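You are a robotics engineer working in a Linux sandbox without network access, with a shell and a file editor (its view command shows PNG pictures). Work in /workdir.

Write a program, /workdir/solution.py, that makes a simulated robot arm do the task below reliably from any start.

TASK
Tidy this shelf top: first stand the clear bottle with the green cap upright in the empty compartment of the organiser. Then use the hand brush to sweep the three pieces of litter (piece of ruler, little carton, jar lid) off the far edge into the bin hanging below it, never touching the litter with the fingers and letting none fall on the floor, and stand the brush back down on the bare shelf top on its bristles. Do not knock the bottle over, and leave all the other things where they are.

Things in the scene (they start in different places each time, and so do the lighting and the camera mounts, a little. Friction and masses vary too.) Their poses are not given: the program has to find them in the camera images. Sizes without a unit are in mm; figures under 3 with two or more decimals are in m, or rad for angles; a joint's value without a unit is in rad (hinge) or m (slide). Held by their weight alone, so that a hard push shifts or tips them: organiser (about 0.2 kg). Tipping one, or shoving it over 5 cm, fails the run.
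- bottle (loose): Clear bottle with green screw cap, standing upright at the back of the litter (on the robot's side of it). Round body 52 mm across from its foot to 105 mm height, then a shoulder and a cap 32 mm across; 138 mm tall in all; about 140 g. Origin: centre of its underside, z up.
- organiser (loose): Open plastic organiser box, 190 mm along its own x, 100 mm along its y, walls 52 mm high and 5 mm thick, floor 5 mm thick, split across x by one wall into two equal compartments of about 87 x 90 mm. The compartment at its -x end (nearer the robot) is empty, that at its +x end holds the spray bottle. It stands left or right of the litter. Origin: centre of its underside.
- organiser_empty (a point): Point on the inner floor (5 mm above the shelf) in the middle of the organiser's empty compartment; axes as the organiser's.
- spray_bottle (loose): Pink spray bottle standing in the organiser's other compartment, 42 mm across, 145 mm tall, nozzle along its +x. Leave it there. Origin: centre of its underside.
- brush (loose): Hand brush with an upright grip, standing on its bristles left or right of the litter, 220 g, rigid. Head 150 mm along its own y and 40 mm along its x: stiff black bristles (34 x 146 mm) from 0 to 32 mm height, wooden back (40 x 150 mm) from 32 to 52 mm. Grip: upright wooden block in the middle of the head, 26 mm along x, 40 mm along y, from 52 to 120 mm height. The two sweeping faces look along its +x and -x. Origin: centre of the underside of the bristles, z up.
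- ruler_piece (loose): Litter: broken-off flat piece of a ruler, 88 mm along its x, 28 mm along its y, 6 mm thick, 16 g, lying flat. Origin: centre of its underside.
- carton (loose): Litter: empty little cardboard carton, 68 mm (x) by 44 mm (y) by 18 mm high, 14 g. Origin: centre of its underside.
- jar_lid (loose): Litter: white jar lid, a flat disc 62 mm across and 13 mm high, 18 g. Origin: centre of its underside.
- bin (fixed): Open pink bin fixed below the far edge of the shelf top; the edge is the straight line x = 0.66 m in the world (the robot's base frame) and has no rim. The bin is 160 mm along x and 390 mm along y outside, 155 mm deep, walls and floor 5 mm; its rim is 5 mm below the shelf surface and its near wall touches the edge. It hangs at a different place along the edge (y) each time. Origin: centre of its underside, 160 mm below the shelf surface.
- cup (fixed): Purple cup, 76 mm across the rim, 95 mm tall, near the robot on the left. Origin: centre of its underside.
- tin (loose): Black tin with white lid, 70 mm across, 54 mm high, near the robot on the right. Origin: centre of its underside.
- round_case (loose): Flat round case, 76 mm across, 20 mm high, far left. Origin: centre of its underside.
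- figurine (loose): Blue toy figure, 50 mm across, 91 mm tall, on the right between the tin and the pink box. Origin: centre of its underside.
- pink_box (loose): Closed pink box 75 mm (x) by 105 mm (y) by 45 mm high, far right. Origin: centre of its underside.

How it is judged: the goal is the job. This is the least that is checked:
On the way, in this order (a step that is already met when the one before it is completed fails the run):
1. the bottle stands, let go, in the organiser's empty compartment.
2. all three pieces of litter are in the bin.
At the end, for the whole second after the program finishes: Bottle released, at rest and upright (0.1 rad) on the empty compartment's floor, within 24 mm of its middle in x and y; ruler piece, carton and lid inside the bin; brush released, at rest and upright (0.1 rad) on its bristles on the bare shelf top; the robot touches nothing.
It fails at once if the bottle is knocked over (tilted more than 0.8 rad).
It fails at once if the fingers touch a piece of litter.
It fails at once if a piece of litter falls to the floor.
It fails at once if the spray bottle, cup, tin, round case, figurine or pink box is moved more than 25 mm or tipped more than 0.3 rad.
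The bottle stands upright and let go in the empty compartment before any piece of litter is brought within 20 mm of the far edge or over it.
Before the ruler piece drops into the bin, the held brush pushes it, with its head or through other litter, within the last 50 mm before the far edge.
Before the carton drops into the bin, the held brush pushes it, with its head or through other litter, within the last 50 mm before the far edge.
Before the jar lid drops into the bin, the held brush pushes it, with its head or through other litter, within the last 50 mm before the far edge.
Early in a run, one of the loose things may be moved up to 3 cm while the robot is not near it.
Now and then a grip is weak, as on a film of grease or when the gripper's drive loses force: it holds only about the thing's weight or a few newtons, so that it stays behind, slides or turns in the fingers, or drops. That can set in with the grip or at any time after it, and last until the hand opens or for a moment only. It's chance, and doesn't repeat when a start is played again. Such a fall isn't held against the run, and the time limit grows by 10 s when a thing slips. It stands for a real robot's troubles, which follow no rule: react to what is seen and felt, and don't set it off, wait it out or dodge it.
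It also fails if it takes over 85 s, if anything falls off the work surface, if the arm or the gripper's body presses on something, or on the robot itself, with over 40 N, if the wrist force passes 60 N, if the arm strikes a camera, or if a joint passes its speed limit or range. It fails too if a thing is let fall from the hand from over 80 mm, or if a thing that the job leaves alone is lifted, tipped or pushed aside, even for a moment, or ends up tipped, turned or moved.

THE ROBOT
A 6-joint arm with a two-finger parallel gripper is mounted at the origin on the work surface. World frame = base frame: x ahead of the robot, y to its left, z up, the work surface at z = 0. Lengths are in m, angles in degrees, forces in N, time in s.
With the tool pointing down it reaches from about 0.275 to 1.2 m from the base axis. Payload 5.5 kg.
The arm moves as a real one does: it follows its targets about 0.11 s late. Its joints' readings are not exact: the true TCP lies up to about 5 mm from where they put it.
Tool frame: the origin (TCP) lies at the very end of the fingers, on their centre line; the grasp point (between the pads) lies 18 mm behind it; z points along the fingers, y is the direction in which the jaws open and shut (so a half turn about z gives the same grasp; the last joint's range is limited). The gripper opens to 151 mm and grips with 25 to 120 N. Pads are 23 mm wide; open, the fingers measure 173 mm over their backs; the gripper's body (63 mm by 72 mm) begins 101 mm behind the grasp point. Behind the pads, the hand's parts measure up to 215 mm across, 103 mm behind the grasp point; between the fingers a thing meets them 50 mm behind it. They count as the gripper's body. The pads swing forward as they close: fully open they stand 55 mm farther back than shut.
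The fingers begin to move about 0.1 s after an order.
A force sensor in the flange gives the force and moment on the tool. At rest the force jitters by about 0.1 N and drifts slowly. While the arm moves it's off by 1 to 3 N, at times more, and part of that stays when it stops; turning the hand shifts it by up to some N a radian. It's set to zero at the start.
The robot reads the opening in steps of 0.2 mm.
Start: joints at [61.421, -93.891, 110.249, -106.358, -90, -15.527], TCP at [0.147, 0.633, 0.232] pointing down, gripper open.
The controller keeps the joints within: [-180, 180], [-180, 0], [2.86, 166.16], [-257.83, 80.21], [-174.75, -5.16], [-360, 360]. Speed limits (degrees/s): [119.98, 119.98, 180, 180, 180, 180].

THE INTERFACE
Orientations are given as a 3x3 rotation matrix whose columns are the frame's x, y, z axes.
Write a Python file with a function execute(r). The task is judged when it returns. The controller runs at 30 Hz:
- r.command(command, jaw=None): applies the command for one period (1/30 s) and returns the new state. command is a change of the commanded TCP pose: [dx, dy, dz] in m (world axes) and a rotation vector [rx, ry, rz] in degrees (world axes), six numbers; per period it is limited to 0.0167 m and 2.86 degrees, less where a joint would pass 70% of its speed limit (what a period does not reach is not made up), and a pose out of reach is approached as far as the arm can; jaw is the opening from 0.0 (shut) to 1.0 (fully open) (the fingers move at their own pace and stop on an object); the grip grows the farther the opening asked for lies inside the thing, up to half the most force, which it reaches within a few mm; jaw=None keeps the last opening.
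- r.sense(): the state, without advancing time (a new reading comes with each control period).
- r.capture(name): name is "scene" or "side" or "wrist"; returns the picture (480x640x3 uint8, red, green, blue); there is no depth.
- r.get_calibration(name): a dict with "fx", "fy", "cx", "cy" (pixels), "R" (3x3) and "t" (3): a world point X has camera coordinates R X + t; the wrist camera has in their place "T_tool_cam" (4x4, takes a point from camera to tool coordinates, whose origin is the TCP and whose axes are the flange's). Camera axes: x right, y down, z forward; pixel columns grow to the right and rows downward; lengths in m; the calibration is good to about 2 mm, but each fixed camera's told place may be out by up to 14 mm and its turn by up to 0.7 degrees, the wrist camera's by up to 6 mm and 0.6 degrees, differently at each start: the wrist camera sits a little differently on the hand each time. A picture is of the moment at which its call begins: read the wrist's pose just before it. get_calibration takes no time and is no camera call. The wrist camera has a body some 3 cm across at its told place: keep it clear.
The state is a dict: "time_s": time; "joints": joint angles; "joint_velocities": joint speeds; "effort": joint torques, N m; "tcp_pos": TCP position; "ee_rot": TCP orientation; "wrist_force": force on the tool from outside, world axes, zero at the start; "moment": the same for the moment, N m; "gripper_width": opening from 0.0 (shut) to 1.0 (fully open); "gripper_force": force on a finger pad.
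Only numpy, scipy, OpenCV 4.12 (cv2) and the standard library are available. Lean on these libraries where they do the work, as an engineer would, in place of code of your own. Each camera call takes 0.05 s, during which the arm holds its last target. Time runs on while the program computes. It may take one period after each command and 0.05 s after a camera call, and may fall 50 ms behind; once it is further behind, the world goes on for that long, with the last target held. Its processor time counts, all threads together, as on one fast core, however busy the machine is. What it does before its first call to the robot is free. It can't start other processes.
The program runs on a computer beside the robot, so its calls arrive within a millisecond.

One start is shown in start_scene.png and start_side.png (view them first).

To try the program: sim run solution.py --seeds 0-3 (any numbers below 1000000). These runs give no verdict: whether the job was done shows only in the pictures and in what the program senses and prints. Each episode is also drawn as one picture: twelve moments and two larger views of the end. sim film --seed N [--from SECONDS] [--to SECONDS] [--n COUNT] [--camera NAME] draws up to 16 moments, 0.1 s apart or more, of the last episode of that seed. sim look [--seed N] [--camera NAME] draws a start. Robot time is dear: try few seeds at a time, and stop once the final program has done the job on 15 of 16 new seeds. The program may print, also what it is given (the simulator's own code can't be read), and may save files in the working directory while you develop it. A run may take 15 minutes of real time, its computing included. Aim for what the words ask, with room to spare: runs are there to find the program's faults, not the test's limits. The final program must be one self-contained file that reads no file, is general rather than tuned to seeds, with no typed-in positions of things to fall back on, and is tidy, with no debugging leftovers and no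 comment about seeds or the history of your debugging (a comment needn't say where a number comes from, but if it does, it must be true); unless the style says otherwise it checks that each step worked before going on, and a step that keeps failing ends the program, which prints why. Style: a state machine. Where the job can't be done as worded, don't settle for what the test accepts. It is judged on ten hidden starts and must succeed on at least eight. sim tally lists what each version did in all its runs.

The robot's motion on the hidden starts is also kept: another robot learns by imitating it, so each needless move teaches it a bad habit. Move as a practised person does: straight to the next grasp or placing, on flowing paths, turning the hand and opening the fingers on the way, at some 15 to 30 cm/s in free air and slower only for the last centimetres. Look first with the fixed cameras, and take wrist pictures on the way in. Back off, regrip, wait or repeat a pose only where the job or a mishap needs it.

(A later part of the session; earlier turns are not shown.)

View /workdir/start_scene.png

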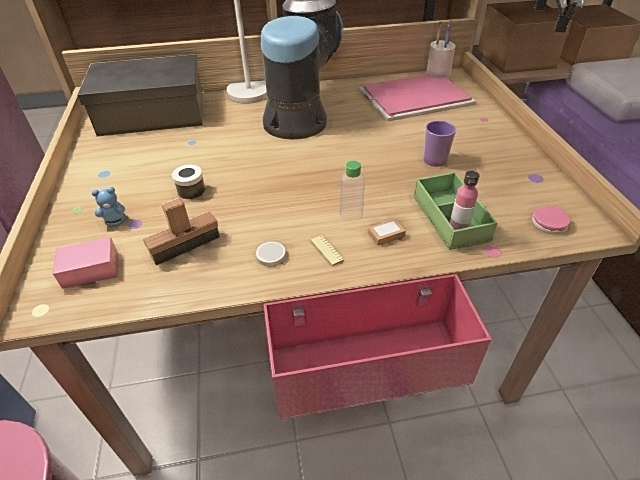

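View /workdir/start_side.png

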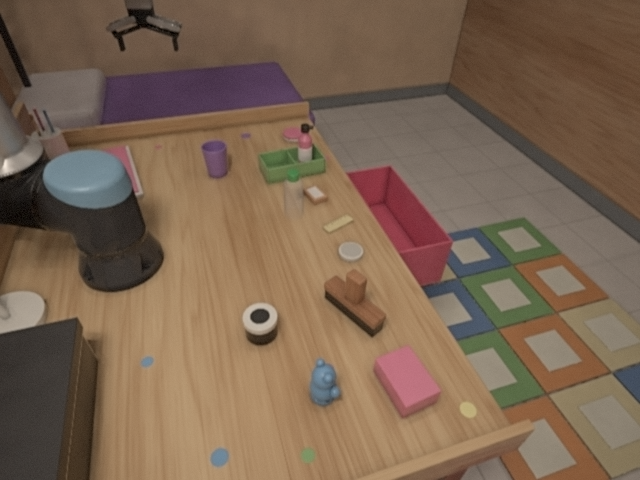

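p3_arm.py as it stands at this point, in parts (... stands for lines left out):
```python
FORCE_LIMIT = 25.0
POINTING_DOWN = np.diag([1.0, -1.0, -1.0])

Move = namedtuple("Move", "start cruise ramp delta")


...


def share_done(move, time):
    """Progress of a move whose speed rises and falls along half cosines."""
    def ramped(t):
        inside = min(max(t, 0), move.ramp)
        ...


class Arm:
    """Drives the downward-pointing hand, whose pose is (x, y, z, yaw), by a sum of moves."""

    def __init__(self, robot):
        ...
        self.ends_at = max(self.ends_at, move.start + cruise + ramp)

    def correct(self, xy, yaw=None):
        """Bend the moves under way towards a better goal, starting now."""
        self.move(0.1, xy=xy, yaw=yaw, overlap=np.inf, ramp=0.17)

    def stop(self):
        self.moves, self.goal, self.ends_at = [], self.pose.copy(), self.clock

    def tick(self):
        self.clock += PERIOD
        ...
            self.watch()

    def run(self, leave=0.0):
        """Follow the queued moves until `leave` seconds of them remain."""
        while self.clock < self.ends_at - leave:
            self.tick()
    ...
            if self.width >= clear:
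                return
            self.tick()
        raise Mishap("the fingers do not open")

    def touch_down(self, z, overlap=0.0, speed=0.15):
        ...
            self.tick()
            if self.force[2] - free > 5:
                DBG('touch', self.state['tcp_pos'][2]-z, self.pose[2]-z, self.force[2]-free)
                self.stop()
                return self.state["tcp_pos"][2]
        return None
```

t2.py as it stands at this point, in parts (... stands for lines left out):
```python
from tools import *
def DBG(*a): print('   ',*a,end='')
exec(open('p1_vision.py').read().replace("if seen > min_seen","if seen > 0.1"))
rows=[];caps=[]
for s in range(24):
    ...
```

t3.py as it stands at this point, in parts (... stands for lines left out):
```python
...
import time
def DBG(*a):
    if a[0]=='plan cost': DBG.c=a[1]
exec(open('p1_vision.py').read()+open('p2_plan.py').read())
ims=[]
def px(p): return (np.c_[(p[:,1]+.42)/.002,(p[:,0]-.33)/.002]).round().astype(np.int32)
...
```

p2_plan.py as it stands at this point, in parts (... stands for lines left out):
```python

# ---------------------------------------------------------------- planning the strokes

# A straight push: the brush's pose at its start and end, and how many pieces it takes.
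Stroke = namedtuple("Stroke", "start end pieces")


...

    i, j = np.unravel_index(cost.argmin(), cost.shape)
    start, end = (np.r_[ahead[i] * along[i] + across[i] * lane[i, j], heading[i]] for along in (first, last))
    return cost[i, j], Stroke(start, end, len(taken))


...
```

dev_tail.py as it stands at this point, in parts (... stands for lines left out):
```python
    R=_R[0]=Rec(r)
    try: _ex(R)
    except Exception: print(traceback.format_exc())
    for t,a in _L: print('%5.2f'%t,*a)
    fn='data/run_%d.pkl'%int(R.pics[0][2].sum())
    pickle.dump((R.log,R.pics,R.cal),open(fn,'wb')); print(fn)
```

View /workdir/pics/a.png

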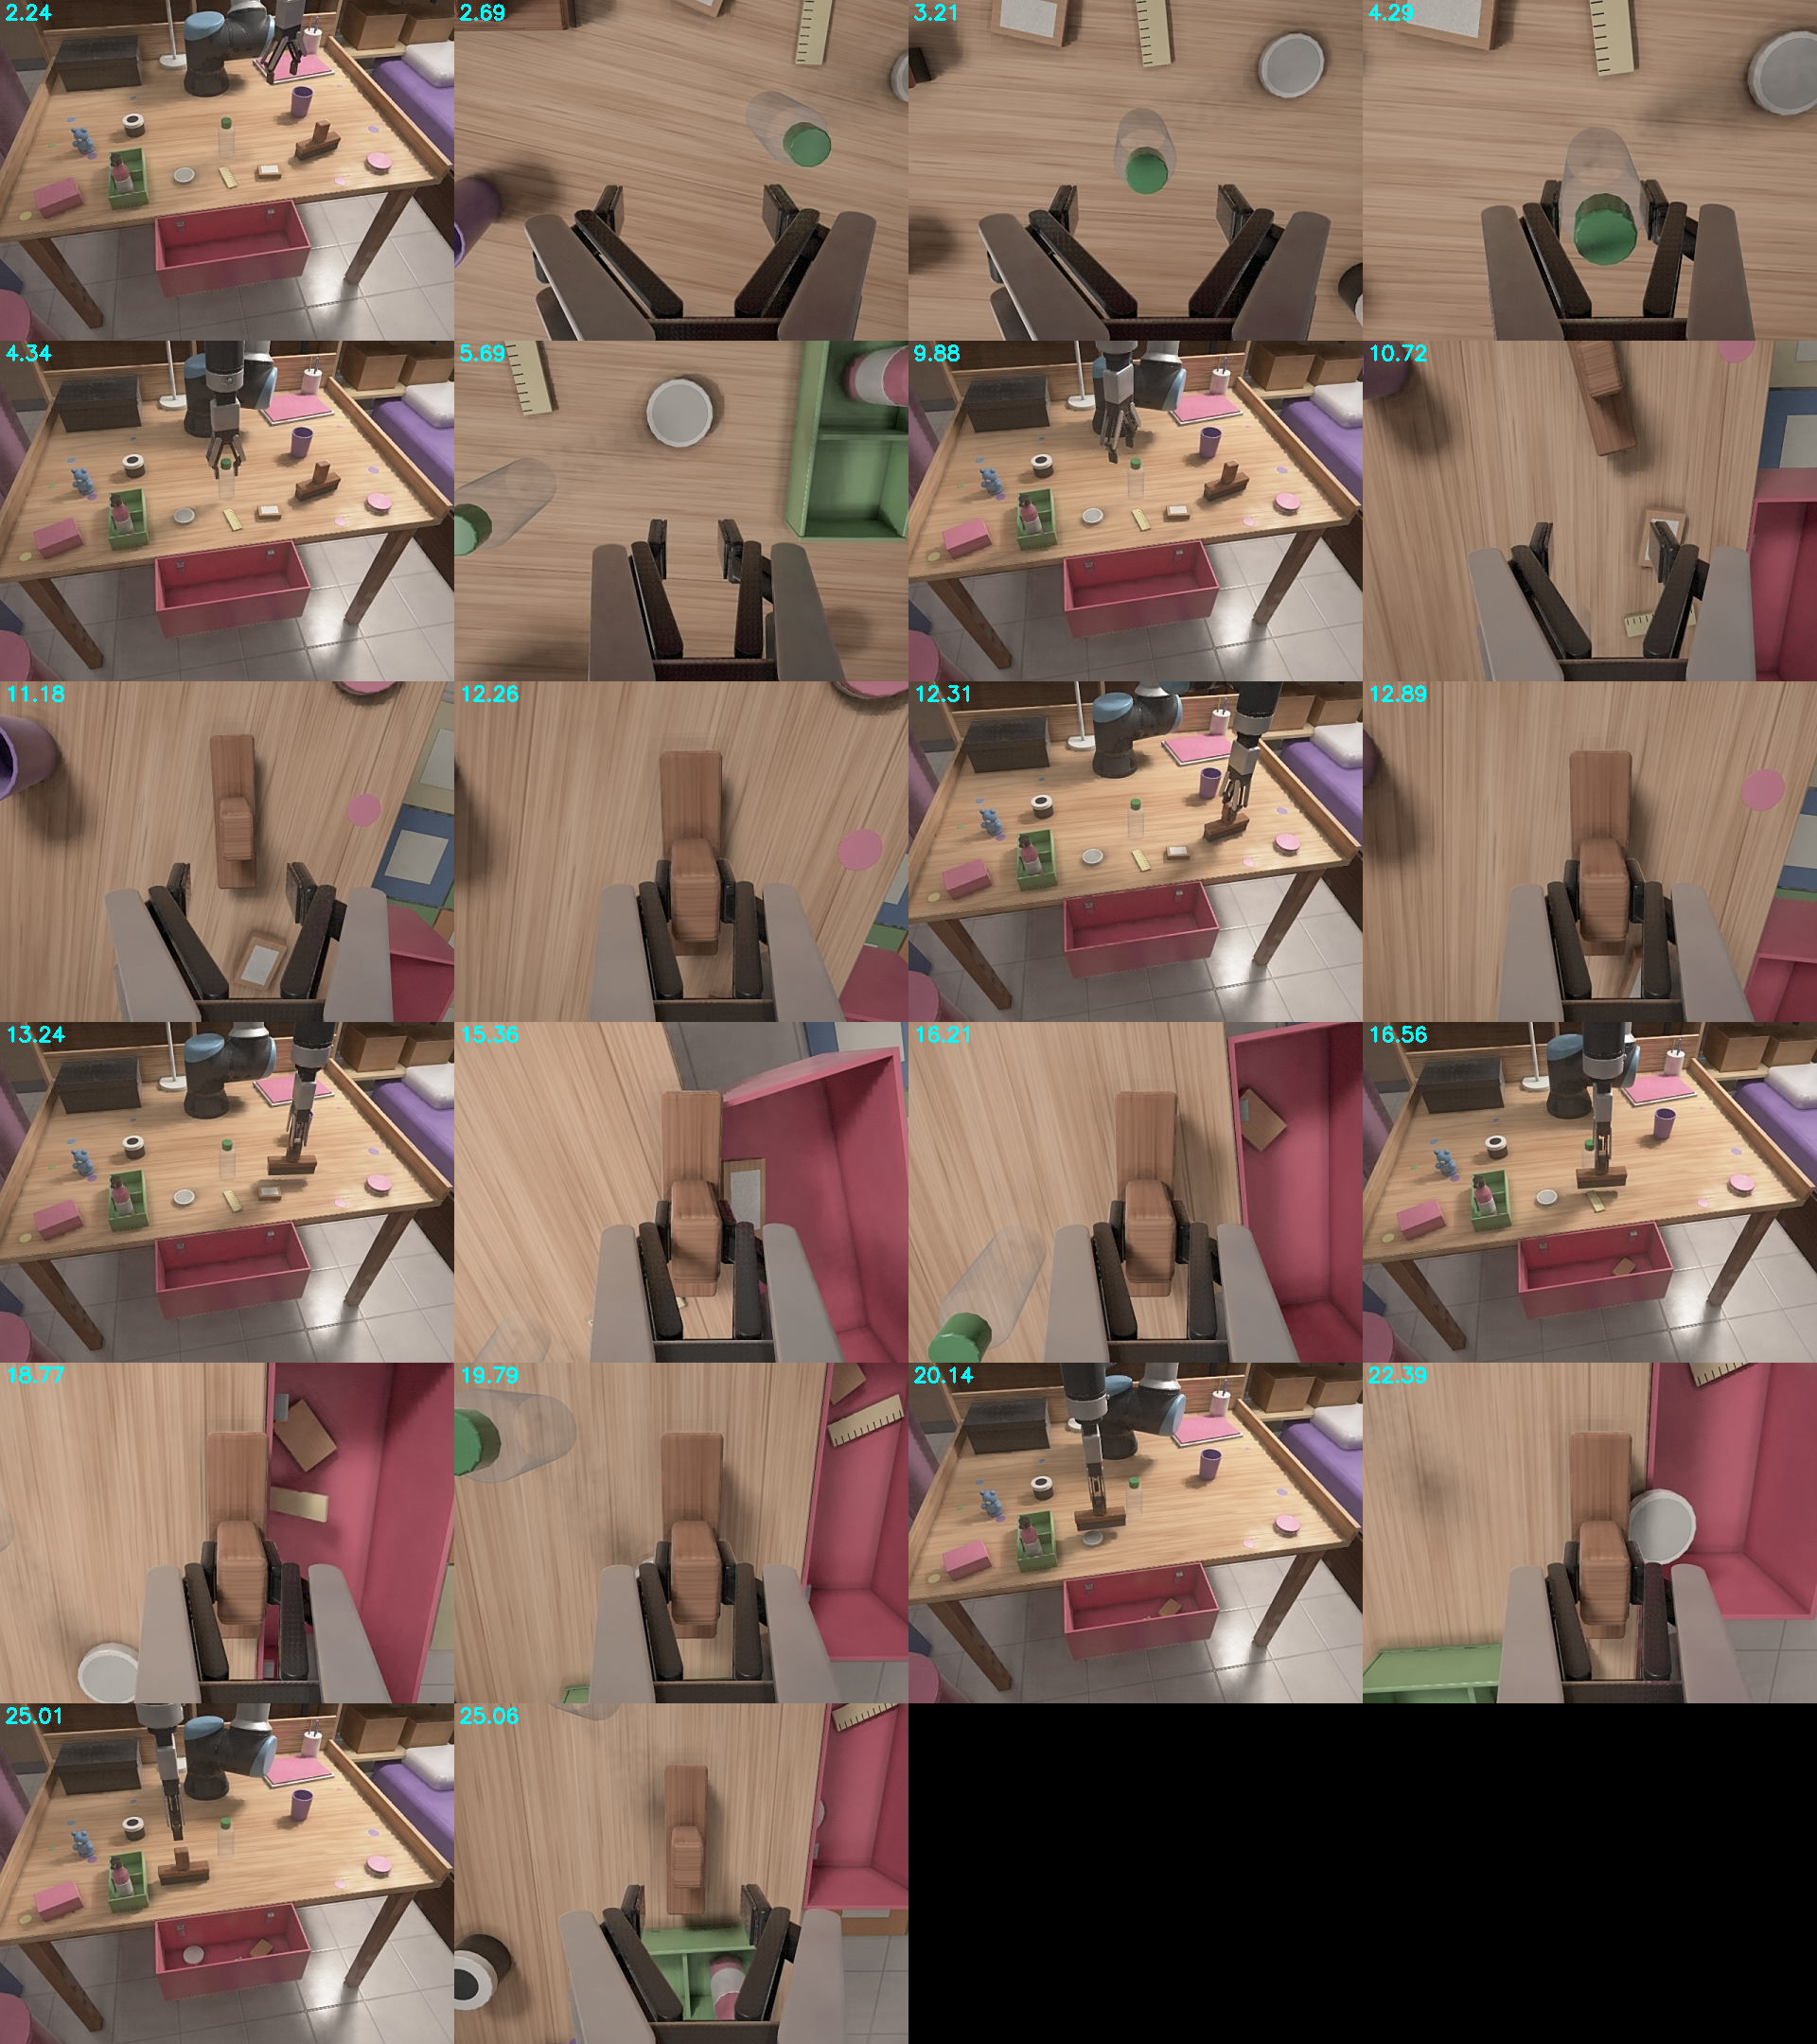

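```bash
cd /workdir; cat > p3_arm.py <<'E'


# ---------------------------------------------------------------- motion

PERIOD, CAPTURE_TIME, ARM_LAG = 1 / 30, 0.05, 0.11
MAX_STEP, MAX_TURN = 0.0165, np.radians(2.8)
TURN_RATE = np.radians(65)
TOUCH_FORCE, BUMP_FORCE, FIRM_GRIP = 5.0, 18.0, 35.0

Move = namedtuple("Move", "start cruise ramp delta")


class Mishap(Exception):
    """A step did not work."""


def share_done(move, time):
    """Progress of a move whose speed rises and falls along half cosines."""
    def ramped(t):
        inside = min(max(t, 0), move.ramp)
        return (inside - np.sin(np.pi * inside / move.ramp) * move.ramp / np.pi) / 2 + max(t - move.ramp, 0)

    t = time - move.start
    return (ramped(t) - ramped(t - move.cruise)) / move.cruise


class Arm:
    """Drives the downward-pointing hand, whose pose is (x, y, z, yaw), by a sum of moves."""

    def __init__(self, robot):
        self.robot = robot
        self.state = robot.sense()
        self.pose = self.measured
        self.goal = self.pose.copy()
        self.last_step = np.zeros(4)
        self.moves = []
        self.clock = self.ends_at = 0.0
        self.opening = JAW_SPAN
        self.force_zero = np.array(self.state["wrist_force"])
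        self.watch = None                   # called after each period; may raise a Mishap

    @property
    def measured(self):
        rotation = self.state["ee_rot"]
        return np.r_[self.state["tcp_pos"], np.arctan2(rotation[1, 0], rotation[0, 0])]

    @property
    def width(self):
        return self.state["gripper_width"] * JAW_SPAN

    @property
    def load(self):
        """The wrist force without the sensor's wandering offset."""
        return self.state["wrist_force"] - self.force_zero

    def move(self, speed, xy=None, z=None, yaw=None, overlap=0.0, ramp=0.3):
        """Queue a straight move that begins `overlap` seconds before the others end."""
        target = self.goal.copy()
        for index, value in ((slice(2), xy), (2, z), (3, yaw)):
            if value is not None:
                target[index] = value
        delta = target - self.goal
        cruise = max(np.linalg.norm(delta[:3]) / speed, abs(delta[3]) / TURN_RATE, ramp)
        move = Move(max(self.clock, self.ends_at - overlap), cruise, ramp, delta)
        self.moves.append(move)
        self.goal = target
        self.ends_at = max(self.ends_at, move.start + cruise + ramp)

    def correct(self, xy=None, z=None, yaw=None, ramp=0.17):
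        """Bend the moves under way towards a better goal, starting now."""
        self.move(0.12, xy, z, yaw, overlap=np.inf, ramp=ramp)

    def stop(self):
        self.moves, self.goal, self.ends_at = [], self.pose.copy(), self.clock

    def tick(self):
        self.clock += PERIOD
        self.moves = [m for m in self.moves if m.start + m.cruise + m.ramp > self.clock]
        step = self.goal - sum(m.delta * (1 - share_done(m, self.clock)) for m in self.moves) - self.pose
        step /= max(1, np.linalg.norm(step[:3]) / MAX_STEP, abs(step[3]) / MAX_TURN)
        self.state = self.robot.command([*step[:3], 0, 0, np.degrees(step[3])], self.opening / JAW_SPAN)
        self.pose = self.pose + step
        if np.linalg.norm(self.load) < 0.8 * TOUCH_FORCE or self.load[2] < 0:
            self.force_zero += 0.15 * self.load
        else:
            self.force_zero[:2] += 0.05 * self.load[:2]
        if self.watch:
            self.watch()

    def run(self, leave=0.0):
        """Follow the queued moves until `leave` seconds of them remain."""
        while self.clock < self.ends_at - leave:
            self.tick()

    def wait(self, seconds):
        for _ in range(round(seconds / PERIOD)):
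            self.tick()

    def capture(self, name):
        """(picture, state).  The path runs ahead around the pause, so the speed stays even."""
        self.clock += CAPTURE_TIME / 2
        self.tick()
        state, image = self.robot.sense(), self.robot.capture(name)
        self.clock += CAPTURE_TIME / 2
        return image, state

    def check_bump(self):
        if np.linalg.norm(self.load) > BUMP_FORCE:
            self.stop()
            self.correct(self.measured[:2], self.measured[2] + 0.002, ramp=PERIOD)
            raise Mishap("the hand met something")

    def grip(self, size):
        """Wait until the closing fingers press firmly on something of this size."""
        for _ in range(24):
            self.tick()
            if self.state["gripper_force"] > FIRM_GRIP:
                self.wait(2 * PERIOD)
                break
        self.force_zero = np.array(self.state["wrist_force"])
        if abs(self.width - size) > 0.006:
            raise Mishap(f"the fingers closed to {self.width * 1000:.0f} mm")
        if self.state["gripper_force"] < FIRM_GRIP:
            raise Mishap("the grip is weak")

    def release(self, opening):
        """Open the fingers; returns once they are well off the thing."""
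        self.watch = None
        self.opening = opening
        for _ in range(45):
            if self.width > opening - 0.018:
                self.force_zero = np.array(self.state["wrist_force"])
                self.watch = self.check_bump
                return
            self.tick()
        raise Mishap("the fingers do not open")

    def lower(self, z, speed, overlap=0.0):
        """Queue a descent that creeps through z, the hand height where a touch is expected."""
        self.move(speed, z=min(z + 0.003, self.goal[2]), overlap=overlap, ramp=0.2)
        self.move(0.018, z=z - 0.007, overlap=0.14, ramp=0.08)

    def await_touch(self):
        """Follow the descent until the held thing lands: the hand's height then, or None."""
        while self.clock < self.ends_at + ARM_LAG:
            if self.load[2] > TOUCH_FORCE:
                xy, yaw, z = self.goal[:2], self.goal[3], self.measured[2] + 0.0004
                DBG('touch', round(z,4), self.load)
                self.stop()
                self.pose_back(z)
                self.correct(xy, yaw=yaw, ramp=0.05)
                return z
            self.tick()
        return None

    def pose_back(self, z):
        """Take the commanded height straight back to z, without a ramp."""
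        self.goal[2] = z
E
python3 - <<'E'
s=open('p3_arm.py').read()
s=s[:s.index("\n    def pose_back")]
s=s.replace('''                self.stop()
                self.pose_back(z)
''','''                self.stop(z)
''').replace('''    def stop(self):
        self.moves, self.goal, self.ends_at = [], self.pose.copy(), self.clock
''','''    def stop(self, z=None):
        """Drop the queued moves; with z, also take the hand straight back to that height."""
        self.moves, self.goal, self.ends_at = [], self.pose.copy(), self.clock
        if z is not None:
            self.goal[2] = z
''').replace('''            self.stop()
            self.correct(self.measured[:2], self.measured[2] + 0.002, ramp=PERIOD)
''','''            self.stop(self.measured[2] + 0.002)
            self.goal[:2] = self.measured[:2]
''').replace("        self.last_step = np.zeros(4)\n","")
open('p3_arm.py','w').write(s)

s=open('p1_vision.py').read()
s=s.replace('''    """The pieces on the shelf.  All''','''    """The pieces on the shelf, by kind.  All''')
a=s.index("    mask = ((pale > 0.05)"); b=s.index("class SceneCalibration")
s=s[:a]+'''    mask = ((pale > 0.04) & (light > -0.45) & ~covered).astype(np.uint8)
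    beside_cover = cv2.dilate(covered.astype(np.uint8), np.ones((5, 5), np.uint8)) > 0
    found = []
    for _, _, pixels in blobs(cv2.morphologyEx(mask, cv2.MORPH_OPEN, np.ones((5, 5), np.uint8)), 90):
        values = pale[pixels[:, 1], pixels[:, 0]]
        contrast = np.percentile(values, 80)
        cols, rows = pixels[values > 0.6 * contrast].T
        points = np.c_[rows, cols] * res + (x0, y0)
        variances, axes = np.linalg.eigh(np.cov(points.T))
        width, length = np.sqrt(12 * np.abs(variances))
        white = blue[rows, cols].mean() > 0.6 * contrast
        kind = "lid" if width > 0.041 else "carton" if white and length < 0.064 else "ruler"
        misfit = np.abs((length, width) - np.array(PALE_PATCH[kind])).max()
        at_edge = rows.max() >= size[1] - 2
        DBG(kind, points.mean(0).round(3), 'contrast %.2f blue %.2f light %.2f w %.3f l %.3f'%(contrast, blue[rows,cols].mean(),light[rows,cols].mean(),width,length), beside_cover[rows, cols].any())
        if contrast < 0.06 or beside_cover[rows, cols].any() or misfit > (0.045 if at_edge else 0.014):
            continue
        centre = camera.to_plane(camera.project(np.r_[points.mean(0), z]), LITTER_SIZE[kind][2] - 0.002)
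        found.append((contrast, Piece(kind, np.r_[centre, np.arctan2(axes[1, 1], axes[0, 1])])))
    return {piece.kind: piece for _, piece in sorted(found, key=lambda entry: entry[0])}


class InHandView:
    """Tells from wrist pictures whether the held thing still sits where it was gripped."""
    REACH = 24

    def __init__(self, image, camera, top, pose):
        pixels = camera.project(place(top, pose))
        (x0, y0), (x1, y1) = pixels.min(0).astype(int), pixels.max(0).astype(int)
        self.window = np.s_[max(y0 - self.REACH, 0):y1 + self.REACH, max(x0 - self.REACH, 0):x1 + self.REACH]
        self.pattern = self.detail(image)[self.REACH:-self.REACH, self.REACH:-self.REACH]

    def detail(self, image):
        logs = cv2.GaussianBlur(cv2.LUT(image[self.window], Picture.LOG), (0, 0), 1.2)
        return logs - cv2.GaussianBlur(logs, (0, 0), 5)

    def has_moved(self, image):
        match = cv2.matchTemplate(self.detail(image), self.pattern, cv2.TM_CCOEFF_NORMED)
        _, best, _, where = cv2.minMaxLoc(match)
        shift = np.linalg.norm(np.array(where) - self.REACH)
        DBG('inhand', np.array(where) - self.REACH, round(best, 2), round(float(match[self.REACH, self.REACH]), 2))
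        return shift > 4.5


'''+s[b:]
s=s.replace('''
Piece = namedtuple''','''# Length and width of the patch that find_litter sees of each piece (the carton's is its label).
PALE_PATCH = {"ruler": (0.082, 0.024), "carton": (0.047, 0.028), "lid": (0.054, 0.051)}

Piece = namedtuple''')
open('p1_vision.py','w').write(s)

s=open('p2_plan.py').read()
s=s.replace("and how many pieces it takes.","and the kinds of litter it takes.").replace('"start end pieces"','"start end kinds"').replace("Stroke(start, end, len(taken))","Stroke(start, end, [piece.kind for piece in taken])")
s+='''

def bare_spot(near, yaw, half_size, obstacles):
    """The nearest place to stand a thing, back from the edge and clear of the `obstacles`."""
    steps = np.linspace(-0.15, 0.15, 61)
    spots = near + np.array(list(itertools.product(steps, repeat=2)))
    axes = rot_z(yaw)[:2, :2]
    reach = np.abs(axes[0]) @ half_size
    free = spots[:, 0] + reach < EDGE_X - 0.02
    for corners in obstacles:
        relative = (corners - spots[:, None]) @ axes
        free &= (np.maximum(relative.min(1), -relative.max(1)) > np.add(half_size, 0.01)).any(1)
    return spots[np.argmin(np.linalg.norm(spots - near, axis=1) + ~free)]
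'''
open('p2_plan.py','w').write(s)
E
cat > p4_job.py <<'E'


# ---------------------------------------------------------------- the job

FREE_SPEED, CARRY_SPEED, SWEEP_SPEED = 0.28, 0.22, 0.15
TRAVEL_Z = 0.18
BOTTLE_LIFT = WALL_HEIGHT + 0.018
BRUSH_LIFT = 0.03                   # the bristles pass over the litter
BRISTLE_GAP = 0.001
MAX_FAILURES, MAX_STROKES = 4, 7

# size: across the jaws; top: the part watched in the hand; half_size: of its footprint.
Thing = namedtuple("Thing", "name find grasp_z size opening top half_size")
THE_BOTTLE = Thing("bottle", find_bottle, 0.078, 0.052, 0.085, CAP[0] * (1.15, 1.15, 1), (0.026, 0.026))
THE_BRUSH = Thing("brush", find_brush, 0.068, 0.026, 0.06, box(0.018, 0.046, 0.095, 0.12), (0.02, 0.075))
HAND_ON_BRUSH = BRUSH + [box(0.09, 0.05, 0.06, 0.3)]


class Job:
    """The state machine.  A state does one step, checks it and returns the next state.

    survey > fetch_bottle > place_bottle > leave_bottle > fetch_brush > position_brush
    > (sweep > position_brush, while there is litter) > release_brush > final_check.
    A Mishap in any of them leads to recover.
    """

    def __init__(self, robot):
        self.robot = robot
        self.arm = Arm(robot)
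        self.arm.watch = self.arm.check_bump
        self.calibration = None
        self.poses = {}
        self.litter = {}
        self.strokes, self.swept, self.strokes_made = [], [], 0
        self.thing = None               # what the hand is working with
        self.held = False
        self.hand_turn = {"bottle": 0.0}    # the hand's yaw less the thing's

    def run(self):
        state, failures = self.survey, Counter()
        while state:
            DBG('STATE', state.__name__)
            try:
                state = state()
            except Mishap as mishap:
                print(f"{state.__name__}: {mishap}")
                DBG('MISHAP', mishap)
                failures[state] += 1
                if failures[state] >= MAX_FAILURES:
                    print(f"Giving up: {state.__name__} keeps failing.")
                    self.put_down()
                    return
                state = self.recover if self.thing else self.survey

    # ------------------------------------------------------------ looking

    def scene_view(self):
        return self.calibration.camera, Picture(self.arm.capture("scene")[0])

    def wrist_view(self):
        image, state = self.arm.capture("wrist")
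        return self.wrist.carried(state["tcp_pos"], state["ee_rot"]), Picture(image)

    def refresh(self, name, find, view):
        """Look for a thing near where it was last seen; True if it is there."""
        pose = find(*view, self.poses[name])
        DBG('refresh', name, pose)
        if pose is not None:
            self.poses[name] = pose
        return pose is not None

    def compartment(self):
        return place(np.array([COMPARTMENT_X, 0, 0]), self.poses["organiser"])

    def bottle_is_stowed(self, view):
        self.refresh("organiser", find_organiser, view)
        cap = find_bottle(*view, self.compartment(), within=0.03, floor=FLOOR_Z)
        DBG('stowed', cap, self.compartment())
        return cap is not None and np.linalg.norm(cap[:2] - self.compartment()[:2]) < 0.026

    def look_at_litter(self):
        """Update the litter.  A piece counts as gone once it is swept and no longer seen.

        True if anything differs from what the planned strokes expect.
        """
        view = self.scene_view()
        x, y, z, yaw = self.arm.measured
        hand = [part + (0, 0, z - THE_BRUSH.grasp_z) for part in HAND_ON_BRUSH]
        seen = find_litter(*view, [(hand, (x, y, yaw - self.hand_turn["brush"])), self.organiser_outline()])
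        for kind in self.swept:
            del self.litter[kind]
        self.swept = []
        changed = any(kind not in self.litter or np.linalg.norm(piece.pose[:2] - self.litter[kind].pose[:2]) > 0.008
                      for kind, piece in seen.items())
        if changed:
            self.litter.update(seen)
        return changed

    def organiser_outline(self):
        return ORGANISER + [SPRAY_BOTTLE], self.poses["organiser"]

    # ------------------------------------------------------------ holding

    def approach(self, thing, overlap):
        """Queue the flight to above the thing, turning and setting the fingers on the way."""
        self.thing = thing
        pose = self.poses[thing.name]
        self.arm.move(FREE_SPEED, pose[:2], TRAVEL_Z, self.hand_yaw(pose), overlap, ramp=0.45)

    def hand_yaw(self, pose):
        """Jaws across the brush's grip; for the round bottle, across the organiser."""
        along = self.poses["organiser"] if self.thing is THE_BOTTLE else pose
        return along[2] + self.hand_turn[self.thing.name]

    def descend_and_close(self):
        """Aim with the wrist camera on the way in, come down and start closing."""
        arm, thing = self.arm, self.thing
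        arm.opening = thing.opening
        arm.run(leave=0.5)
        if not self.refresh(thing.name, thing.find, self.wrist_view()):
            arm.run()
            if not (self.refresh(thing.name, thing.find, self.wrist_view())
                    or self.refresh(thing.name, thing.find, self.scene_view())):
                raise Mishap(f"the {thing.name} is not where it was")
        pose = self.poses[thing.name]
        arm.correct(pose[:2], yaw=self.hand_yaw(pose))
        arm.move(0.18, z=thing.grasp_z, overlap=0.35)
        arm.run(leave=0.13)
        arm.watch = None
        arm.opening = thing.size - 0.01

    def take_hold(self):
        arm, thing = self.arm, self.thing
        arm.grip(thing.size)
        image, state = arm.capture("wrist")
        x, y, z, yaw = arm.measured
        self.in_hand = InHandView(image, self.wrist.carried(state["tcp_pos"], state["ee_rot"]),
                                  thing.top, (x, y, yaw - self.hand_turn[thing.name]))
        self.held, self.held_width, self.standing_z = True, arm.width, z
        arm.watch = self.feel_grip

    def feel_grip(self):
        arm = self.arm
        if arm.state["gripper_force"] < FIRM_GRIP or abs(arm.width - self.held_width) > 0.003:
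            raise Mishap(f"the grip on the {self.thing.name} gave way")
        arm.check_bump()

    def see_grip(self):
        if self.in_hand.has_moved(self.arm.capture("wrist")[0]):
            raise Mishap(f"the {self.thing.name} slid in the fingers")

    def carry(self, leave):
        """Follow the moves until `leave` seconds remain, with a glance at the grip now and then."""
        arm = self.arm
        remaining = arm.ends_at - arm.clock
        glances = max(1, round((remaining - leave) / 0.45))
        for mark in np.linspace(remaining, leave, glances + 1)[1:]:
            arm.run(leave=mark + PERIOD + CAPTURE_TIME)
            self.see_grip()

    def let_go(self):
        self.held = False
        self.arm.release(self.thing.opening - 0.008)

    def put_down(self):
        """After a mishap: stand what is still in the hand on the nearest free place."""
        arm, thing = self.arm, self.thing
        arm.watch = None
        if arm.moves:
            arm.stop()
        if self.held and arm.width > thing.size - 0.007:
            obstacles = [footprint(piece) for kind, piece in self.litter.items() if kind not in self.swept]
            obstacles.append(place(ORGANISER[0], self.poses["organiser"])[:, :2])
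            here, z = arm.goal[:2], self.standing_z
            spot = bare_spot(here, arm.goal[3] - self.hand_turn[thing.name], thing.half_size, obstacles)
            if thing is THE_BOTTLE:
                inside = self.compartment()[:2]
                if np.linalg.norm(inside - here) < np.linalg.norm(spot - here):
                    spot, z = inside, z + FLOOR_Z
            DBG('put down', here, spot)
            if np.linalg.norm(spot - here) > 0.003:
                arm.move(0.15, spot, ramp=0.15)
            arm.lower(z, 0.07, overlap=0.1)
            arm.await_touch()
            arm.run()
        if thing:
            self.held = False
            arm.release(thing.opening)

    # ------------------------------------------------------------ states

    def survey(self):
        """Calibrate the cameras and find everything, before moving."""
        told = {name: Camera.told(self.robot.get_calibration(name)) for name in ("scene", "wrist")}
        self.wrist = calibrate_wrist(told["wrist"], Picture(self.robot.capture("wrist")))
        self.calibration = SceneCalibration(told["scene"])
        picture = Picture(self.robot.capture("scene"))
        if not self.calibration.see_bin(picture):
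            raise Mishap("the bin is not in sight")
        camera = self.calibration.camera
        for name, find in (("bottle", find_bottle), ("organiser", find_organiser), ("brush", find_brush)):
            self.poses[name] = find(camera, picture)
            if self.poses[name] is None:
                raise Mishap(f"the {name} is not in sight")
        self.litter = find_litter(camera, picture, [(BOTTLE, self.poses["bottle"]),
                                                    (BRUSH, self.poses["brush"]), self.organiser_outline()])
        # The wrist camera leads on the way from the organiser to the brush.
        self.hand_turn["brush"] = np.copysign(np.pi / 2, self.poses["brush"][1] - self.poses["organiser"][1])
        DBG(self.poses, self.calibration.bin_y)
        self.approach(THE_BOTTLE, overlap=0)
        return self.fetch_bottle

    def fetch_bottle(self):
        self.descend_and_close()
        self.arm.run()
        camera, picture = self.scene_view()
        in_scene = find_bottle(camera, picture, self.poses["bottle"], within=0.03)
        DBG('mark', in_scene)
        if in_scene is not None and not self.calibration.marks:
            self.calibration.add_mark(in_scene, self.poses["bottle"], CAP_Z)
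        self.take_hold()
        self.refresh("organiser", find_organiser, (self.calibration.camera, picture))
        return self.place_bottle

    def place_bottle(self):
        arm = self.arm
        arm.move(0.18, z=self.standing_z + BOTTLE_LIFT, ramp=0.25)
        arm.wait(0.25)
        self.see_grip()
        arm.move(CARRY_SPEED, self.compartment()[:2], overlap=0.25, ramp=0.4)
        if arm.ends_at - arm.clock > 1.3:
            self.carry(leave=1.0)
        arm.run(leave=0.85)
        self.refresh("organiser", find_organiser, self.scene_view())
        arm.correct(self.compartment()[:2])
        self.carry(leave=0.25)
        arm.lower(self.standing_z + FLOOR_Z, 0.13, overlap=0.22)
        arm.run(leave=0.85)
        self.see_grip()
        if arm.await_touch() is None:
            raise Mishap("the bottle did not land on the compartment's floor")
        self.poses["bottle"] = self.compartment()
        self.let_go()
        return self.leave_bottle

    def leave_bottle(self):
        """Set off for the brush, and check on the way that the bottle stands in its place."""
        arm = self.arm
        arm.move(0.25, z=TRAVEL_Z)
        clear_at = arm.ends_at + 0.25
        self.approach(THE_BRUSH, overlap=0.3)
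        arm.wait(clear_at - arm.clock)
        view = self.scene_view()
        if not self.bottle_is_stowed(view):
            arm.wait(0.3)
            if not self.bottle_is_stowed(self.scene_view()):
                self.thing = THE_BOTTLE
                raise Mishap("the bottle is not standing in the compartment")
        arm.tick()
        if self.refresh("brush", find_brush, view):
            arm.correct(self.poses["brush"][:2], yaw=self.hand_yaw(self.poses["brush"]), ramp=0.4)
        return self.fetch_brush

    def fetch_brush(self):
        self.descend_and_close()
        self.arm.run()
        self.look_at_litter()
        if len(self.litter) < len(LITTER_SIZE) and not self.strokes_made:
            print("Not all the litter is in sight; sweeping what is.")
        self.plan()
        self.take_hold()
        self.parking = self.poses["brush"]
        return self.position_brush

    def plan(self):
        self.strokes = plan_strokes(list(self.litter.values()), self.calibration.bin_y,
                                    self.poses["organiser"], self.arm.goal)
        DBG('plan', self.strokes)

    def position_brush(self):
        """Bring the brush down behind the next piece, or on the lane it has just cleared."""
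        arm = self.arm
        target = self.strokes[0].start if self.strokes else self.parking
        arm.move(0.15, z=self.standing_z + BRUSH_LIFT, overlap=0.1, ramp=0.2)
        arm.move(CARRY_SPEED, target[:2], yaw=self.hand_yaw(target), overlap=0.25)
        arm.wait(0.3)
        self.see_grip()
        self.carry(leave=0.25)
        arm.lower(self.standing_z, 0.11, overlap=0.2)
        arm.wait(0.25)
        if self.look_at_litter():
            arm.stop()
            self.plan()
            return self.position_brush
        landed = arm.await_touch()
        if landed is None or landed > self.standing_z + 0.004:
            raise Mishap("the bristles did not land flat on the shelf")
        self.standing_z, self.parking = landed, target
        return self.sweep if self.strokes else self.release_brush

    def sweep(self):
        """One stroke, the bristles skimming the shelf and giving way where they press."""
        arm = self.arm
        if self.strokes_made >= MAX_STROKES:
            raise Mishap("the litter will not go into the bin")
        stroke = self.strokes.pop(0)
        self.strokes_made += 1
        self.swept = stroke.kinds
        arm.goal[2] += BRISTLE_GAP
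        arm.move(SWEEP_SPEED, stroke.end[:2], overlap=np.inf, ramp=0.25)
        arm.wait(0.2)
        glance_at = arm.ends_at - 0.7
        while arm.clock < arm.ends_at - 0.1:
            if arm.load[2] > 0.8 * TOUCH_FORCE:
                arm.goal[2] += 0.0002
            if arm.clock > glance_at:
                glance_at = np.inf
                self.see_grip()
            arm.tick()
        return self.position_brush

    def release_brush(self):
        self.poses["brush"] = self.parking
        self.let_go()
        self.arm.move(0.22, z=TRAVEL_Z - 0.02)
        self.arm.run()
        return self.final_check

    def final_check(self):
        view = self.scene_view()
        if not (self.refresh("brush", find_brush, view) or self.refresh("brush", find_brush, self.wrist_view())):
            raise Mishap("the brush is not standing on its bristles")
        if find_litter(*view, [(BRUSH, self.poses["brush"]), self.organiser_outline()]):
            raise Mishap("there is still litter on the shelf")
        print("Done." if self.bottle_is_stowed(view) else "The bottle is no longer seen in its place.")
        return None

    def recover(self):
        """Put the thing down, find it again and go back to gripping it."""
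        arm, thing = self.arm, self.thing
        if self.held:
            self.poses[thing.name] = np.r_[arm.measured[:2], arm.measured[3] - self.hand_turn[thing.name]]
        self.put_down()
        fetch = self.fetch_bottle if thing is THE_BOTTLE else self.fetch_brush
        arm.wait(0.2)
        if thing is THE_BOTTLE and self.bottle_is_stowed(self.scene_view()):
            return self.leave_bottle
        pose = thing.find(*self.wrist_view(), np.r_[arm.measured[:2], arm.measured[3] - self.hand_turn[thing.name]])
        if pose is not None and np.linalg.norm(pose[:2] - arm.measured[:2]) < 0.012:
            self.poses[thing.name] = pose
            return fetch
        arm.move(0.2, z=TRAVEL_Z)
        arm.run()
        view = self.scene_view()
        if not self.refresh(thing.name, thing.find, view):
            pose = thing.find(*view)
            if pose is None:
                raise Mishap(f"the {thing.name} is not standing anywhere in sight")
            self.poses[thing.name] = pose
        self.approach(thing, overlap=0)
        return fetch


def execute(r):
    Job(r).run()
E
python3 - <<'E'
s=open('p1_vision.py').read()
s=s.replace("import namedtuple","import Counter, namedtuple")
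s=s.replace("BRISTLES = [","SPRAY_BOTTLE = cylinder(0.026, 0, 0.15) - (COMPARTMENT_X, 0, 0)     # in the organiser's frame\nBRISTLES = [")
s=s.replace("near=None, within=0.05):","near=None, within=0.05, floor=0.0):")
s=s.replace("    green = picture.greenness()\n    centres =","    green = picture.greenness()\n    cap = [CAP[0] + (0, 0, floor)]\n    centres =")
s=s.replace("Layer(picture.mix(-1.25, 1, 0), CAP)","Layer(picture.mix(-1.25, 1, 0), cap)").replace("layers[0].cue, CAP)","layers[0].cue, cap)")
open('p1_vision.py','w').write(s)
E
sed -i 's/^for t,a in _L/XX/; s/for t,a in _L: print/for t,a in _L:\n        if a[0]!="seen" or 1: print/' dev_tail.py; ./go.sh 0-1
```

```text
seed 0: ran (23.57 s, 0.11 s of it while the program computed)
  peaks (forces smoothed over 0.04 s; joint_speed as a share of its limit): {'wrist_N': 22.02, 'joint_speed': 0.34}
  printed:
    place_bottle: the grip on the bottle gave way
    position_brush: the hand met something
    position_brush: the hand met something
    position_brush: the hand met something
    position_brush: the hand met something
    Giving up: position_brush keeps failing.
     0.00 STATE survey
     0.00 wrist 0.93 [-2.1 -2.4 -1.4  0.5 -0.3 -4.8]
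     0.00 seen [1.0]
     0.00 seen [0.98]
     0.00 seen [0.32, 0.35, 0.17, 0.17, 0.18, 0.8, 0.8]
     0.00 lid [ 0.526 -0.135] contrast 0.15 blue 0.15 light 0.13 w 0.051 l 0.054 False
     0.00 ruler [ 0.555 -0.007] contrast 0.11 blue -0.02 light 0.17 w 0.026 l 0.084 False
     0.00 carton [0.545 0.127] contrast 0.16 blue 0.15 light 0.29 w 0.028 l 0.047 False
     0.00 {'bottle': array([ 0.4759, -0.3005,  0.0731]), 'organiser': array([ 0.5221, -0.2973,  0.0706]), 'brush': array([ 0.4919,  0.1572, -0.3066])} -0.03091885763587639
     0.00 STATE fetch_bottle
     2.71 seen [0.99]
     2.71 refresh bottle [0.4462 0.0065 0.    ]
     3.73 seen [1.0]
     3.73 mark [0.4496 0.0073 0.    ]
     4.01 seen [0.96]
     4.01 refresh organiser [ 0.5221 -0.2973  0.0699]
     4.01 STATE place_bottle
     4.36 inhand [0 0] 0.98 0.98
     4.81 inhand [0 0] 0.97 0.97
     5.22 inhand [0 0] 0.97 0.97
     5.44 seen [0.99]
     5.44 refresh organiser [ 0.5221 -0.2973  0.0716]
     5.96 inhand [0 0] 0.9 0.9
     6.41 inhand [0 1] 0.89 0.88
     6.49 MISHAP the grip on the bottle gave way
     6.49 STATE recover
     6.49 put down [ 0.476  -0.3006] [ 0.476  -0.3006]
     7.16 touch 0.0827 [0.1069 1.22   5.0119]
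     7.72 seen [0.97]
     7.72 refresh organiser [ 0.5219 -0.2973  0.0712]
     7.72 seen [0.97]
     7.72 stowed [ 0.4822 -0.2986  0.    ] [ 0.4758 -0.3006  0.    ]
     7.72 STATE leave_bottle
     8.74 seen [0.99]
     8.74 refresh organiser [ 0.5221 -0.2973  0.0706]
     8.74 seen [0.95]
     8.74 stowed [ 0.4822 -0.2989  0.    ] [ 0.476  -0.3005  0.    ]
     8.82 seen [0.84]
     8.82 refresh brush [0.4821 0.3013 0.294 ]
     8.82 STATE fetch_brush
    10.32 seen [0.75]
    10.32 refresh brush [0.4844 0.3002 0.2376]
    11.38 lid [ 0.526 -0.136] contrast 0.15 blue 0.15 light 0.08 w 0.051 l 0.054 False
    11.38 ruler [0.565 0.005] contrast 0.13 blue -0.02 light 0.19 w 0.025 l 0.082 False
    11.38 carton [0.545 0.125] contrast 0.15 blue 0.14 light 0.24 w 0.028 l 0.047 False
    11.38 plan cost 4.909719856005558
    11.38 plan [Stroke(start=array([ 0.4924,  0.1571, -0.3054]), end=array([ 0.653 ,  0.1064, -0.3054]), kinds=['carton']), Stroke(start=array([0.4761, 0.0066, 0.    ]), end=array([0.651 , 0.0066, 0.    ]), kinds=['ruler']), Stroke(start=array([ 0.4591, -0.1357,  0.    ]), end=array([ 0.634 , -0.1357,  0.    ]), kinds=['lid'])]
    11.69 STATE position_brush
    12.07 inhand [0 0] 0.99 0.99
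    12.56 inhand [0 0] 0.52 0.52
    12.91 lid [ 0.526 -0.135] contrast 0.15 blue 0.15 light 0.11 w 0.052 l 0.054 False
    12.91 ruler [0.565 0.006] contrast 0.11 blue -0.02 light 0.14 w 0.026 l 0.083 False
    12.91 carton [0.544 0.126] contrast 0.16 blue 0.15 light 0.42 w 0.029 l 0.047 False
    13.26 MISHAP the hand met something
    13.26 STATE recover
    13.26 put down [0.4921 0.157 ] [0.4921 0.157 ]
    13.26 touch 0.0686 [-7.0906 -1.6234 24.2695]
    13.86 seen [0.91]
    13.86 STATE fetch_brush
    13.94 seen [0.93]
    13.94 refresh brush [ 0.4914  0.1565 -0.2909]
    14.66 lid [ 0.526 -0.135] contrast 0.15 blue 0.15 light 0.11 w 0.052 l 0.054 False
    14.66 ruler [0.565 0.006] contrast 0.11 blue -0.02 light 0.13 w 0.026 l 0.084 False
    14.66 carton [0.544 0.127] contrast 0.16 blue 0.15 light 0.18 w 0.029 l 0.047 True
    14.66 plan cost 4.482846154804241
    14.66 plan [Stroke(start=array([ 0.4924,  0.1571, -0.3054]), end=array([ 0.653 ,  0.1064, -0.3054]), kinds=['carton']), Stroke(start=array([0.4761, 0.0066, 0.    ]), end=array([0.651 , 0.0066, 0.    ]), kinds=['ruler']), Stroke(start=array([ 0.4591, -0.1357,  0.    ]), end=array([ 0.634 , -0.1357,  0.    ]), kinds=['lid'])]
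    14.94 STATE position_brush
    15.32 inhand [0 0] 0.99 0.99
    15.47 inhand [0 0] 0.99 0.99
    15.82 lid [ 0.526 -0.135] contrast 0.15 blue 0.15 light 0.11 w 0.052 l 0.054 False
    15.82 ruler [0.564 0.005] contrast 0.11 blue -0.02 light 0.14 w 0.025 l 0.084 False
    15.82 carton [0.544 0.126] contrast 0.16 blue 0.15 light 0.40 w 0.030 l 0.047 False
    16.18 MISHAP the hand met something
    16.18 STATE recover
    16.18 put down [0.4925 0.157 ] [0.4925 0.157 ]
    16.18 touch 0.0686 [-7.9993 -0.8953 27.3672]
    16.74 seen [0.95]
    16.74 STATE fetch_brush
    16.82 seen [0.95]
    16.82 refresh brush [ 0.4921  0.1571 -0.3047]
    17.51 lid [ 0.526 -0.136] contrast 0.15 blue 0.15 light 0.11 w 0.052 l 0.054 False
    17.51 ruler [0.565 0.006] contrast 0.11 blue -0.02 light 0.13 w 0.026 l 0.084 False
    17.51 carton [0.544 0.127] contrast 0.16 blue 0.15 light 0.17 w 0.030 l 0.047 True
    17.51 plan cost 4.480556167583877
    17.51 plan [Stroke(start=array([ 0.4924,  0.1571, -0.3054]), end=array([ 0.653 ,  0.1064, -0.3054]), kinds=['carton']), Stroke(start=array([0.4761, 0.0066, 0.    ]), end=array([0.651 , 0.0066, 0.    ]), kinds=['ruler']), Stroke(start=array([ 0.4591, -0.1357,  0.    ]), end=array([ 0.634 , -0.1357,  0.    ]), kinds=['lid'])]
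    17.82 STATE position_brush
    18.21 inhand [0 0] 0.99 0.99
    18.36 inhand [0 0] 0.99 0.99
    18.71 lid [ 0.526 -0.135] contrast 0.15 blue 0.15 light 0.11 w 0.052 l 0.054 False
    18.71 ruler [0.564 0.005] contrast 0.11 blue -0.02 light 0.14 w 0.025 l 0.084 False
    18.71 carton [0.544 0.126] contrast 0.16 blue 0.15 light 0.40 w 0.029 l 0.047 False
    19.06 MISHAP the hand met something
    19.06 STATE recover
    19.06 put down [0.4925 0.157 ] [0.4925 0.157 ]
    19.06 touch 0.0686 [-7.7743 -1.0985 27.2784]
    19.62 seen [0.94]
    19.62 STATE fetch_brush
    19.71 seen [0.95]
    19.71 refresh brush [ 0.4919  0.1572 -0.3066]
    20.39 lid [ 0.526 -0.136] contrast 0.15 blue 0.15 light 0.11 w 0.052 l 0.054 False
    20.39 ruler [0.565 0.006] contrast 0.11 blue -0.02 light 0.13 w 0.025 l 0.084 False
    20.39 carton [0.544 0.127] contrast 0.16 blue 0.15 light 0.17 w 0.030 l 0.047 True
    20.39 plan cost 4.480882971368806
    20.39 plan [Stroke(start=array([ 0.4924,  0.1571, -0.3054]), end=array([ 0.653 ,  0.1064, -0.3054]), kinds=['carton']), Stroke(start=array([0.4761, 0.0066, 0.    ]), end=array([0.651 , 0.0066, 0.    ]), kinds=['ruler']), Stroke(start=array([ 0.4591, -0.1357,  0.    ]), end=array([ 0.634 , -0.1357,  0.    ]), kinds=['lid'])]
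    20.71 STATE position_brush
    21.09 inhand [0 0] 0.99 0.99
    21.24 inhand [0 0] 0.99 0.99
    21.59 lid [ 0.526 -0.135] contrast 0.15 blue 0.15 light 0.11 w 0.052 l 0.054 False
    21.59 ruler [0.564 0.005] contrast 0.11 blue -0.02 light 0.14 w 0.025 l 0.084 False
    21.59 carton [0.544 0.126] contrast 0.16 blue 0.15 light 0.41 w 0.029 l 0.047 False
    21.94 MISHAP the hand met something
    21.94 put down [0.4925 0.157 ] [0.4925 0.157 ]
    21.94 touch 0.0686 [-7.6418 -0.5593 27.5882]
    data/run_98480046.pkl
seed 1: ran (22.95 s, 0.17 s of it while the program computed)
  peaks (forces smoothed over 0.04 s; joint_speed as a share of its limit): {'wrist_N': 22.02, 'joint_speed': 0.37}
  printed:
    position_brush: the hand met something
    position_brush: the hand met something
    position_brush: the hand met something
    position_brush: the hand met something
    Giving up: position_brush keeps failing.
     0.00 STATE survey
     0.00 wrist 0.92 [ 3.1 -1.3 -2.   0.6 -2.3 -4.4]
     0.00 seen [1.0]
     0.00 seen [1.0]
     0.00 seen [0.3, 0.23, 0.22, 0.19, 0.27, 0.74, 0.73]
     0.00 lid [0.529 0.135] contrast 0.11 blue 0.19 light 0.14 w 0.051 l 0.053 False
     0.00 ruler [0.567 0.002] contrast 0.09 blue 0.05 light 0.11 w 0.023 l 0.080 False
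     0.00 carton [ 0.547 -0.127] contrast 0.13 blue 0.21 light 0.18 w 0.025 l 0.045 False
     0.00 {'bottle': array([ 0.4546, -0.3064,  0.    ]), 'organiser': array([ 0.5001, -0.2973,  0.1972]), 'brush': array([0.4623, 0.1349, 0.0005])} 0.0538827560360537
     0.00 STATE fetch_bottle
     2.77 seen [0.92]
     2.77 refresh bottle [ 0.424  -0.0307  0.    ]
     3.79 seen [1.0]
     3.79 mark [ 0.429  -0.0269  0.    ]
     4.08 seen [1.0]
     4.08 refresh organiser [ 0.5    -0.2973  0.1978]
     4.08 STATE place_bottle
     4.42 inhand [0 0] 0.98 0.98
     4.81 inhand [0 0] 0.96 0.96
     5.16 inhand [0 0] 0.95 0.95
     5.38 seen [1.0]
     5.38 refresh organiser [ 0.5    -0.2974  0.1973]
     5.89 inhand [0 0] 0.88 0.88
     6.34 inhand [0 0] 0.88 0.88
     6.79 touch 0.084 [-1.2865  2.5676 12.2306]
     6.99 STATE leave_bottle
     7.96 seen [1.0]
     7.96 refresh organiser [ 0.5001 -0.2973  0.1972]
     7.96 seen [0.72]
     7.96 stowed [ 0.4618 -0.3053  0.    ] [ 0.4548 -0.3064  0.    ]
     8.04 seen [0.69]
     8.04 refresh brush [0.5287 0.2846 0.2411]
     8.04 STATE fetch_brush
     9.51 seen [0.81]
     9.51 refresh brush [0.5309 0.2847 0.182 ]
    10.59 lid [0.528 0.131] contrast 0.09 blue 0.18 light 0.12 w 0.051 l 0.052 False
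    10.59 ruler [ 0.567 -0.001] contrast 0.07 blue 0.06 light 0.09 w 0.023 l 0.081 False
    10.59 carton [ 0.546 -0.132] contrast 0.14 blue 0.20 light 0.20 w 0.025 l 0.046 False
    10.59 plan cost 5.135058882214563
    10.59 plan [Stroke(start=array([0.4624, 0.135 , 0.    ]), end=array([0.634, 0.135, 0.   ]), kinds=['lid']), Stroke(start=array([0.4804, 0.0037, 0.    ]), end=array([0.651 , 0.0037, 0.    ]), kinds=['ruler']), Stroke(start=array([ 0.484, -0.15 ,  0.48 ]), end=array([ 0.6475, -0.0649,  0.48  ]), kinds=['carton'])]
    10.88 STATE position_brush
    11.26 inhand [0 0] 0.99 0.99
    11.84 inhand [0 0] 0.95 0.95
    12.19 lid [0.531 0.13 ] contrast 0.12 blue 0.18 light 0.19 w 0.048 l 0.053 False
    12.19 ruler [0.568 0.001] contrast 0.09 blue 0.04 light 0.13 w 0.024 l 0.082 False
    12.19 carton [ 0.546 -0.132] contrast 0.13 blue 0.21 light 0.19 w 0.026 l 0.046 False
    12.54 MISHAP the hand met something
    12.54 STATE recover
    12.54 put down [0.4622 0.135 ] [0.4622 0.135 ]
    12.54 touch 0.0686 [-5.9876  0.7484 18.7113]
    13.14 seen [0.87]
    13.14 STATE fetch_brush
    13.22 seen [0.87]
    13.22 refresh brush [0.4619 0.1348 0.0019]
    13.94 lid [0.53  0.132] contrast 0.11 blue 0.19 light 0.07 w 0.046 l 0.053 True
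    13.94 ruler [0.568 0.001] contrast 0.09 blue 0.04 light 0.12 w 0.024 l 0.084 False
    13.94 carton [ 0.546 -0.132] contrast 0.14 blue 0.21 light 0.19 w 0.025 l 0.046 False
    13.94 plan cost 4.643042183810508
    13.94 plan [Stroke(start=array([0.4624, 0.135 , 0.    ]), end=array([0.634, 0.135, 0.   ]), kinds=['lid']), Stroke(start=array([0.4804, 0.0037, 0.    ]), end=array([0.651 , 0.0037, 0.    ]), kinds=['ruler']), Stroke(start=array([ 0.484, -0.15 ,  0.48 ]), end=array([ 0.6475, -0.0649,  0.48  ]), kinds=['carton'])]
    14.22 STATE position_brush
    14.61 inhand [0 0] 0.99 0.99
    14.76 inhand [0 0] 0.99 0.99
    15.11 lid [0.531 0.13 ] contrast 0.11 blue 0.18 light 0.19 w 0.047 l 0.053 False
    15.11 ruler [0.569 0.001] contrast 0.09 blue 0.04 light 0.13 w 0.024 l 0.082 False
    15.11 carton [ 0.546 -0.132] contrast 0.13 blue 0.21 light 0.19 w 0.026 l 0.046 False
    15.46 MISHAP the hand met something
    15.46 STATE recover
    15.46 put down [0.4625 0.135 ] [0.4625 0.135 ]
    15.46 touch 0.0686 [-6.6063  0.4911 26.561 ]
    16.06 seen [0.88]
    16.06 STATE fetch_brush
    16.14 seen [0.87]
    16.14 refresh brush [0.4623 0.135  0.0006]
    16.82 lid [0.53  0.132] contrast 0.11 blue 0.19 light 0.07 w 0.045 l 0.053 True
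    16.82 ruler [0.568 0.   ] contrast 0.09 blue 0.04 light 0.12 w 0.023 l 0.084 False
    16.82 carton [ 0.546 -0.132] contrast 0.14 blue 0.21 light 0.19 w 0.026 l 0.046 False
    16.82 plan cost 4.641807566468185
    16.82 plan [Stroke(start=array([0.4624, 0.135 , 0.    ]), end=array([0.634, 0.135, 0.   ]), kinds=['lid']), Stroke(start=array([0.4804, 0.0037, 0.    ]), end=array([0.651 , 0.0037, 0.    ]), kinds=['ruler']), Stroke(start=array([ 0.484, -0.15 ,  0.48 ]), end=array([ 0.6475, -0.0649,  0.48  ]), kinds=['carton'])]
    17.14 STATE position_brush
    17.52 inhand [0 0] 0.99 0.99
    17.68 inhand [0 0] 0.99 0.99
    18.02 lid [0.531 0.13 ] contrast 0.11 blue 0.18 light 0.19 w 0.047 l 0.052 False
    18.02 ruler [0.568 0.001] contrast 0.09 blue 0.04 light 0.14 w 0.024 l 0.082 False
    18.02 carton [ 0.546 -0.132] contrast 0.13 blue 0.21 light 0.19 w 0.026 l 0.046 False
    18.38 MISHAP the hand met something
    18.38 STATE recover
    18.38 put down [0.4625 0.135 ] [0.4625 0.135 ]
    18.38 touch 0.0686 [-6.7034  0.3675 26.6564]
    18.94 seen [0.88]
    18.94 STATE fetch_brush
    19.02 seen [0.88]
    19.02 refresh brush [0.4623 0.1349 0.0005]
    19.71 lid [0.53  0.132] contrast 0.11 blue 0.19 light 0.07 w 0.046 l 0.053 True
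    19.71 ruler [0.568 0.   ] contrast 0.09 blue 0.04 light 0.12 w 0.024 l 0.083 False
    19.71 carton [ 0.546 -0.132] contrast 0.14 blue 0.21 light 0.19 w 0.026 l 0.046 False
    19.71 plan cost 4.641830716225124
    19.71 plan [Stroke(start=array([0.4624, 0.135 , 0.    ]), end=array([0.634, 0.135, 0.   ]), kinds=['lid']), Stroke(start=array([0.4804, 0.0037, 0.    ]), end=array([0.651 , 0.0037, 0.    ]), kinds=['ruler']), Stroke(start=array([ 0.484, -0.15 ,  0.48 ]), end=array([ 0.6475, -0.0649,  0.48  ]), kinds=['carton'])]
    20.02 STATE position_brush
    20.41 inhand [0 0] 0.99 0.99
    20.56 inhand [0 0] 0.99 0.99
    20.91 lid [0.531 0.13 ] contrast 0.11 blue 0.18 light 0.19 w 0.047 l 0.052 False
    20.91 ruler [0.569 0.001] contrast 0.09 blue 0.04 light 0.13 w 0.024 l 0.082 False
    20.91 carton [ 0.546 -0.132] contrast 0.13 blue 0.21 light 0.19 w 0.026 l 0.046 False
    21.26 MISHAP the hand met something
    21.26 put down [0.4625 0.135 ] [0.4625 0.135 ]
    21.26 touch 0.0686 [-6.737   1.044  26.4728]
    data/run_94041182.pkl
seed 0 drawn, picture: /workdir/pics/film_29_0.png
seed 1 drawn, picture: /workdir/pics/film_29_1.png
2 run
```

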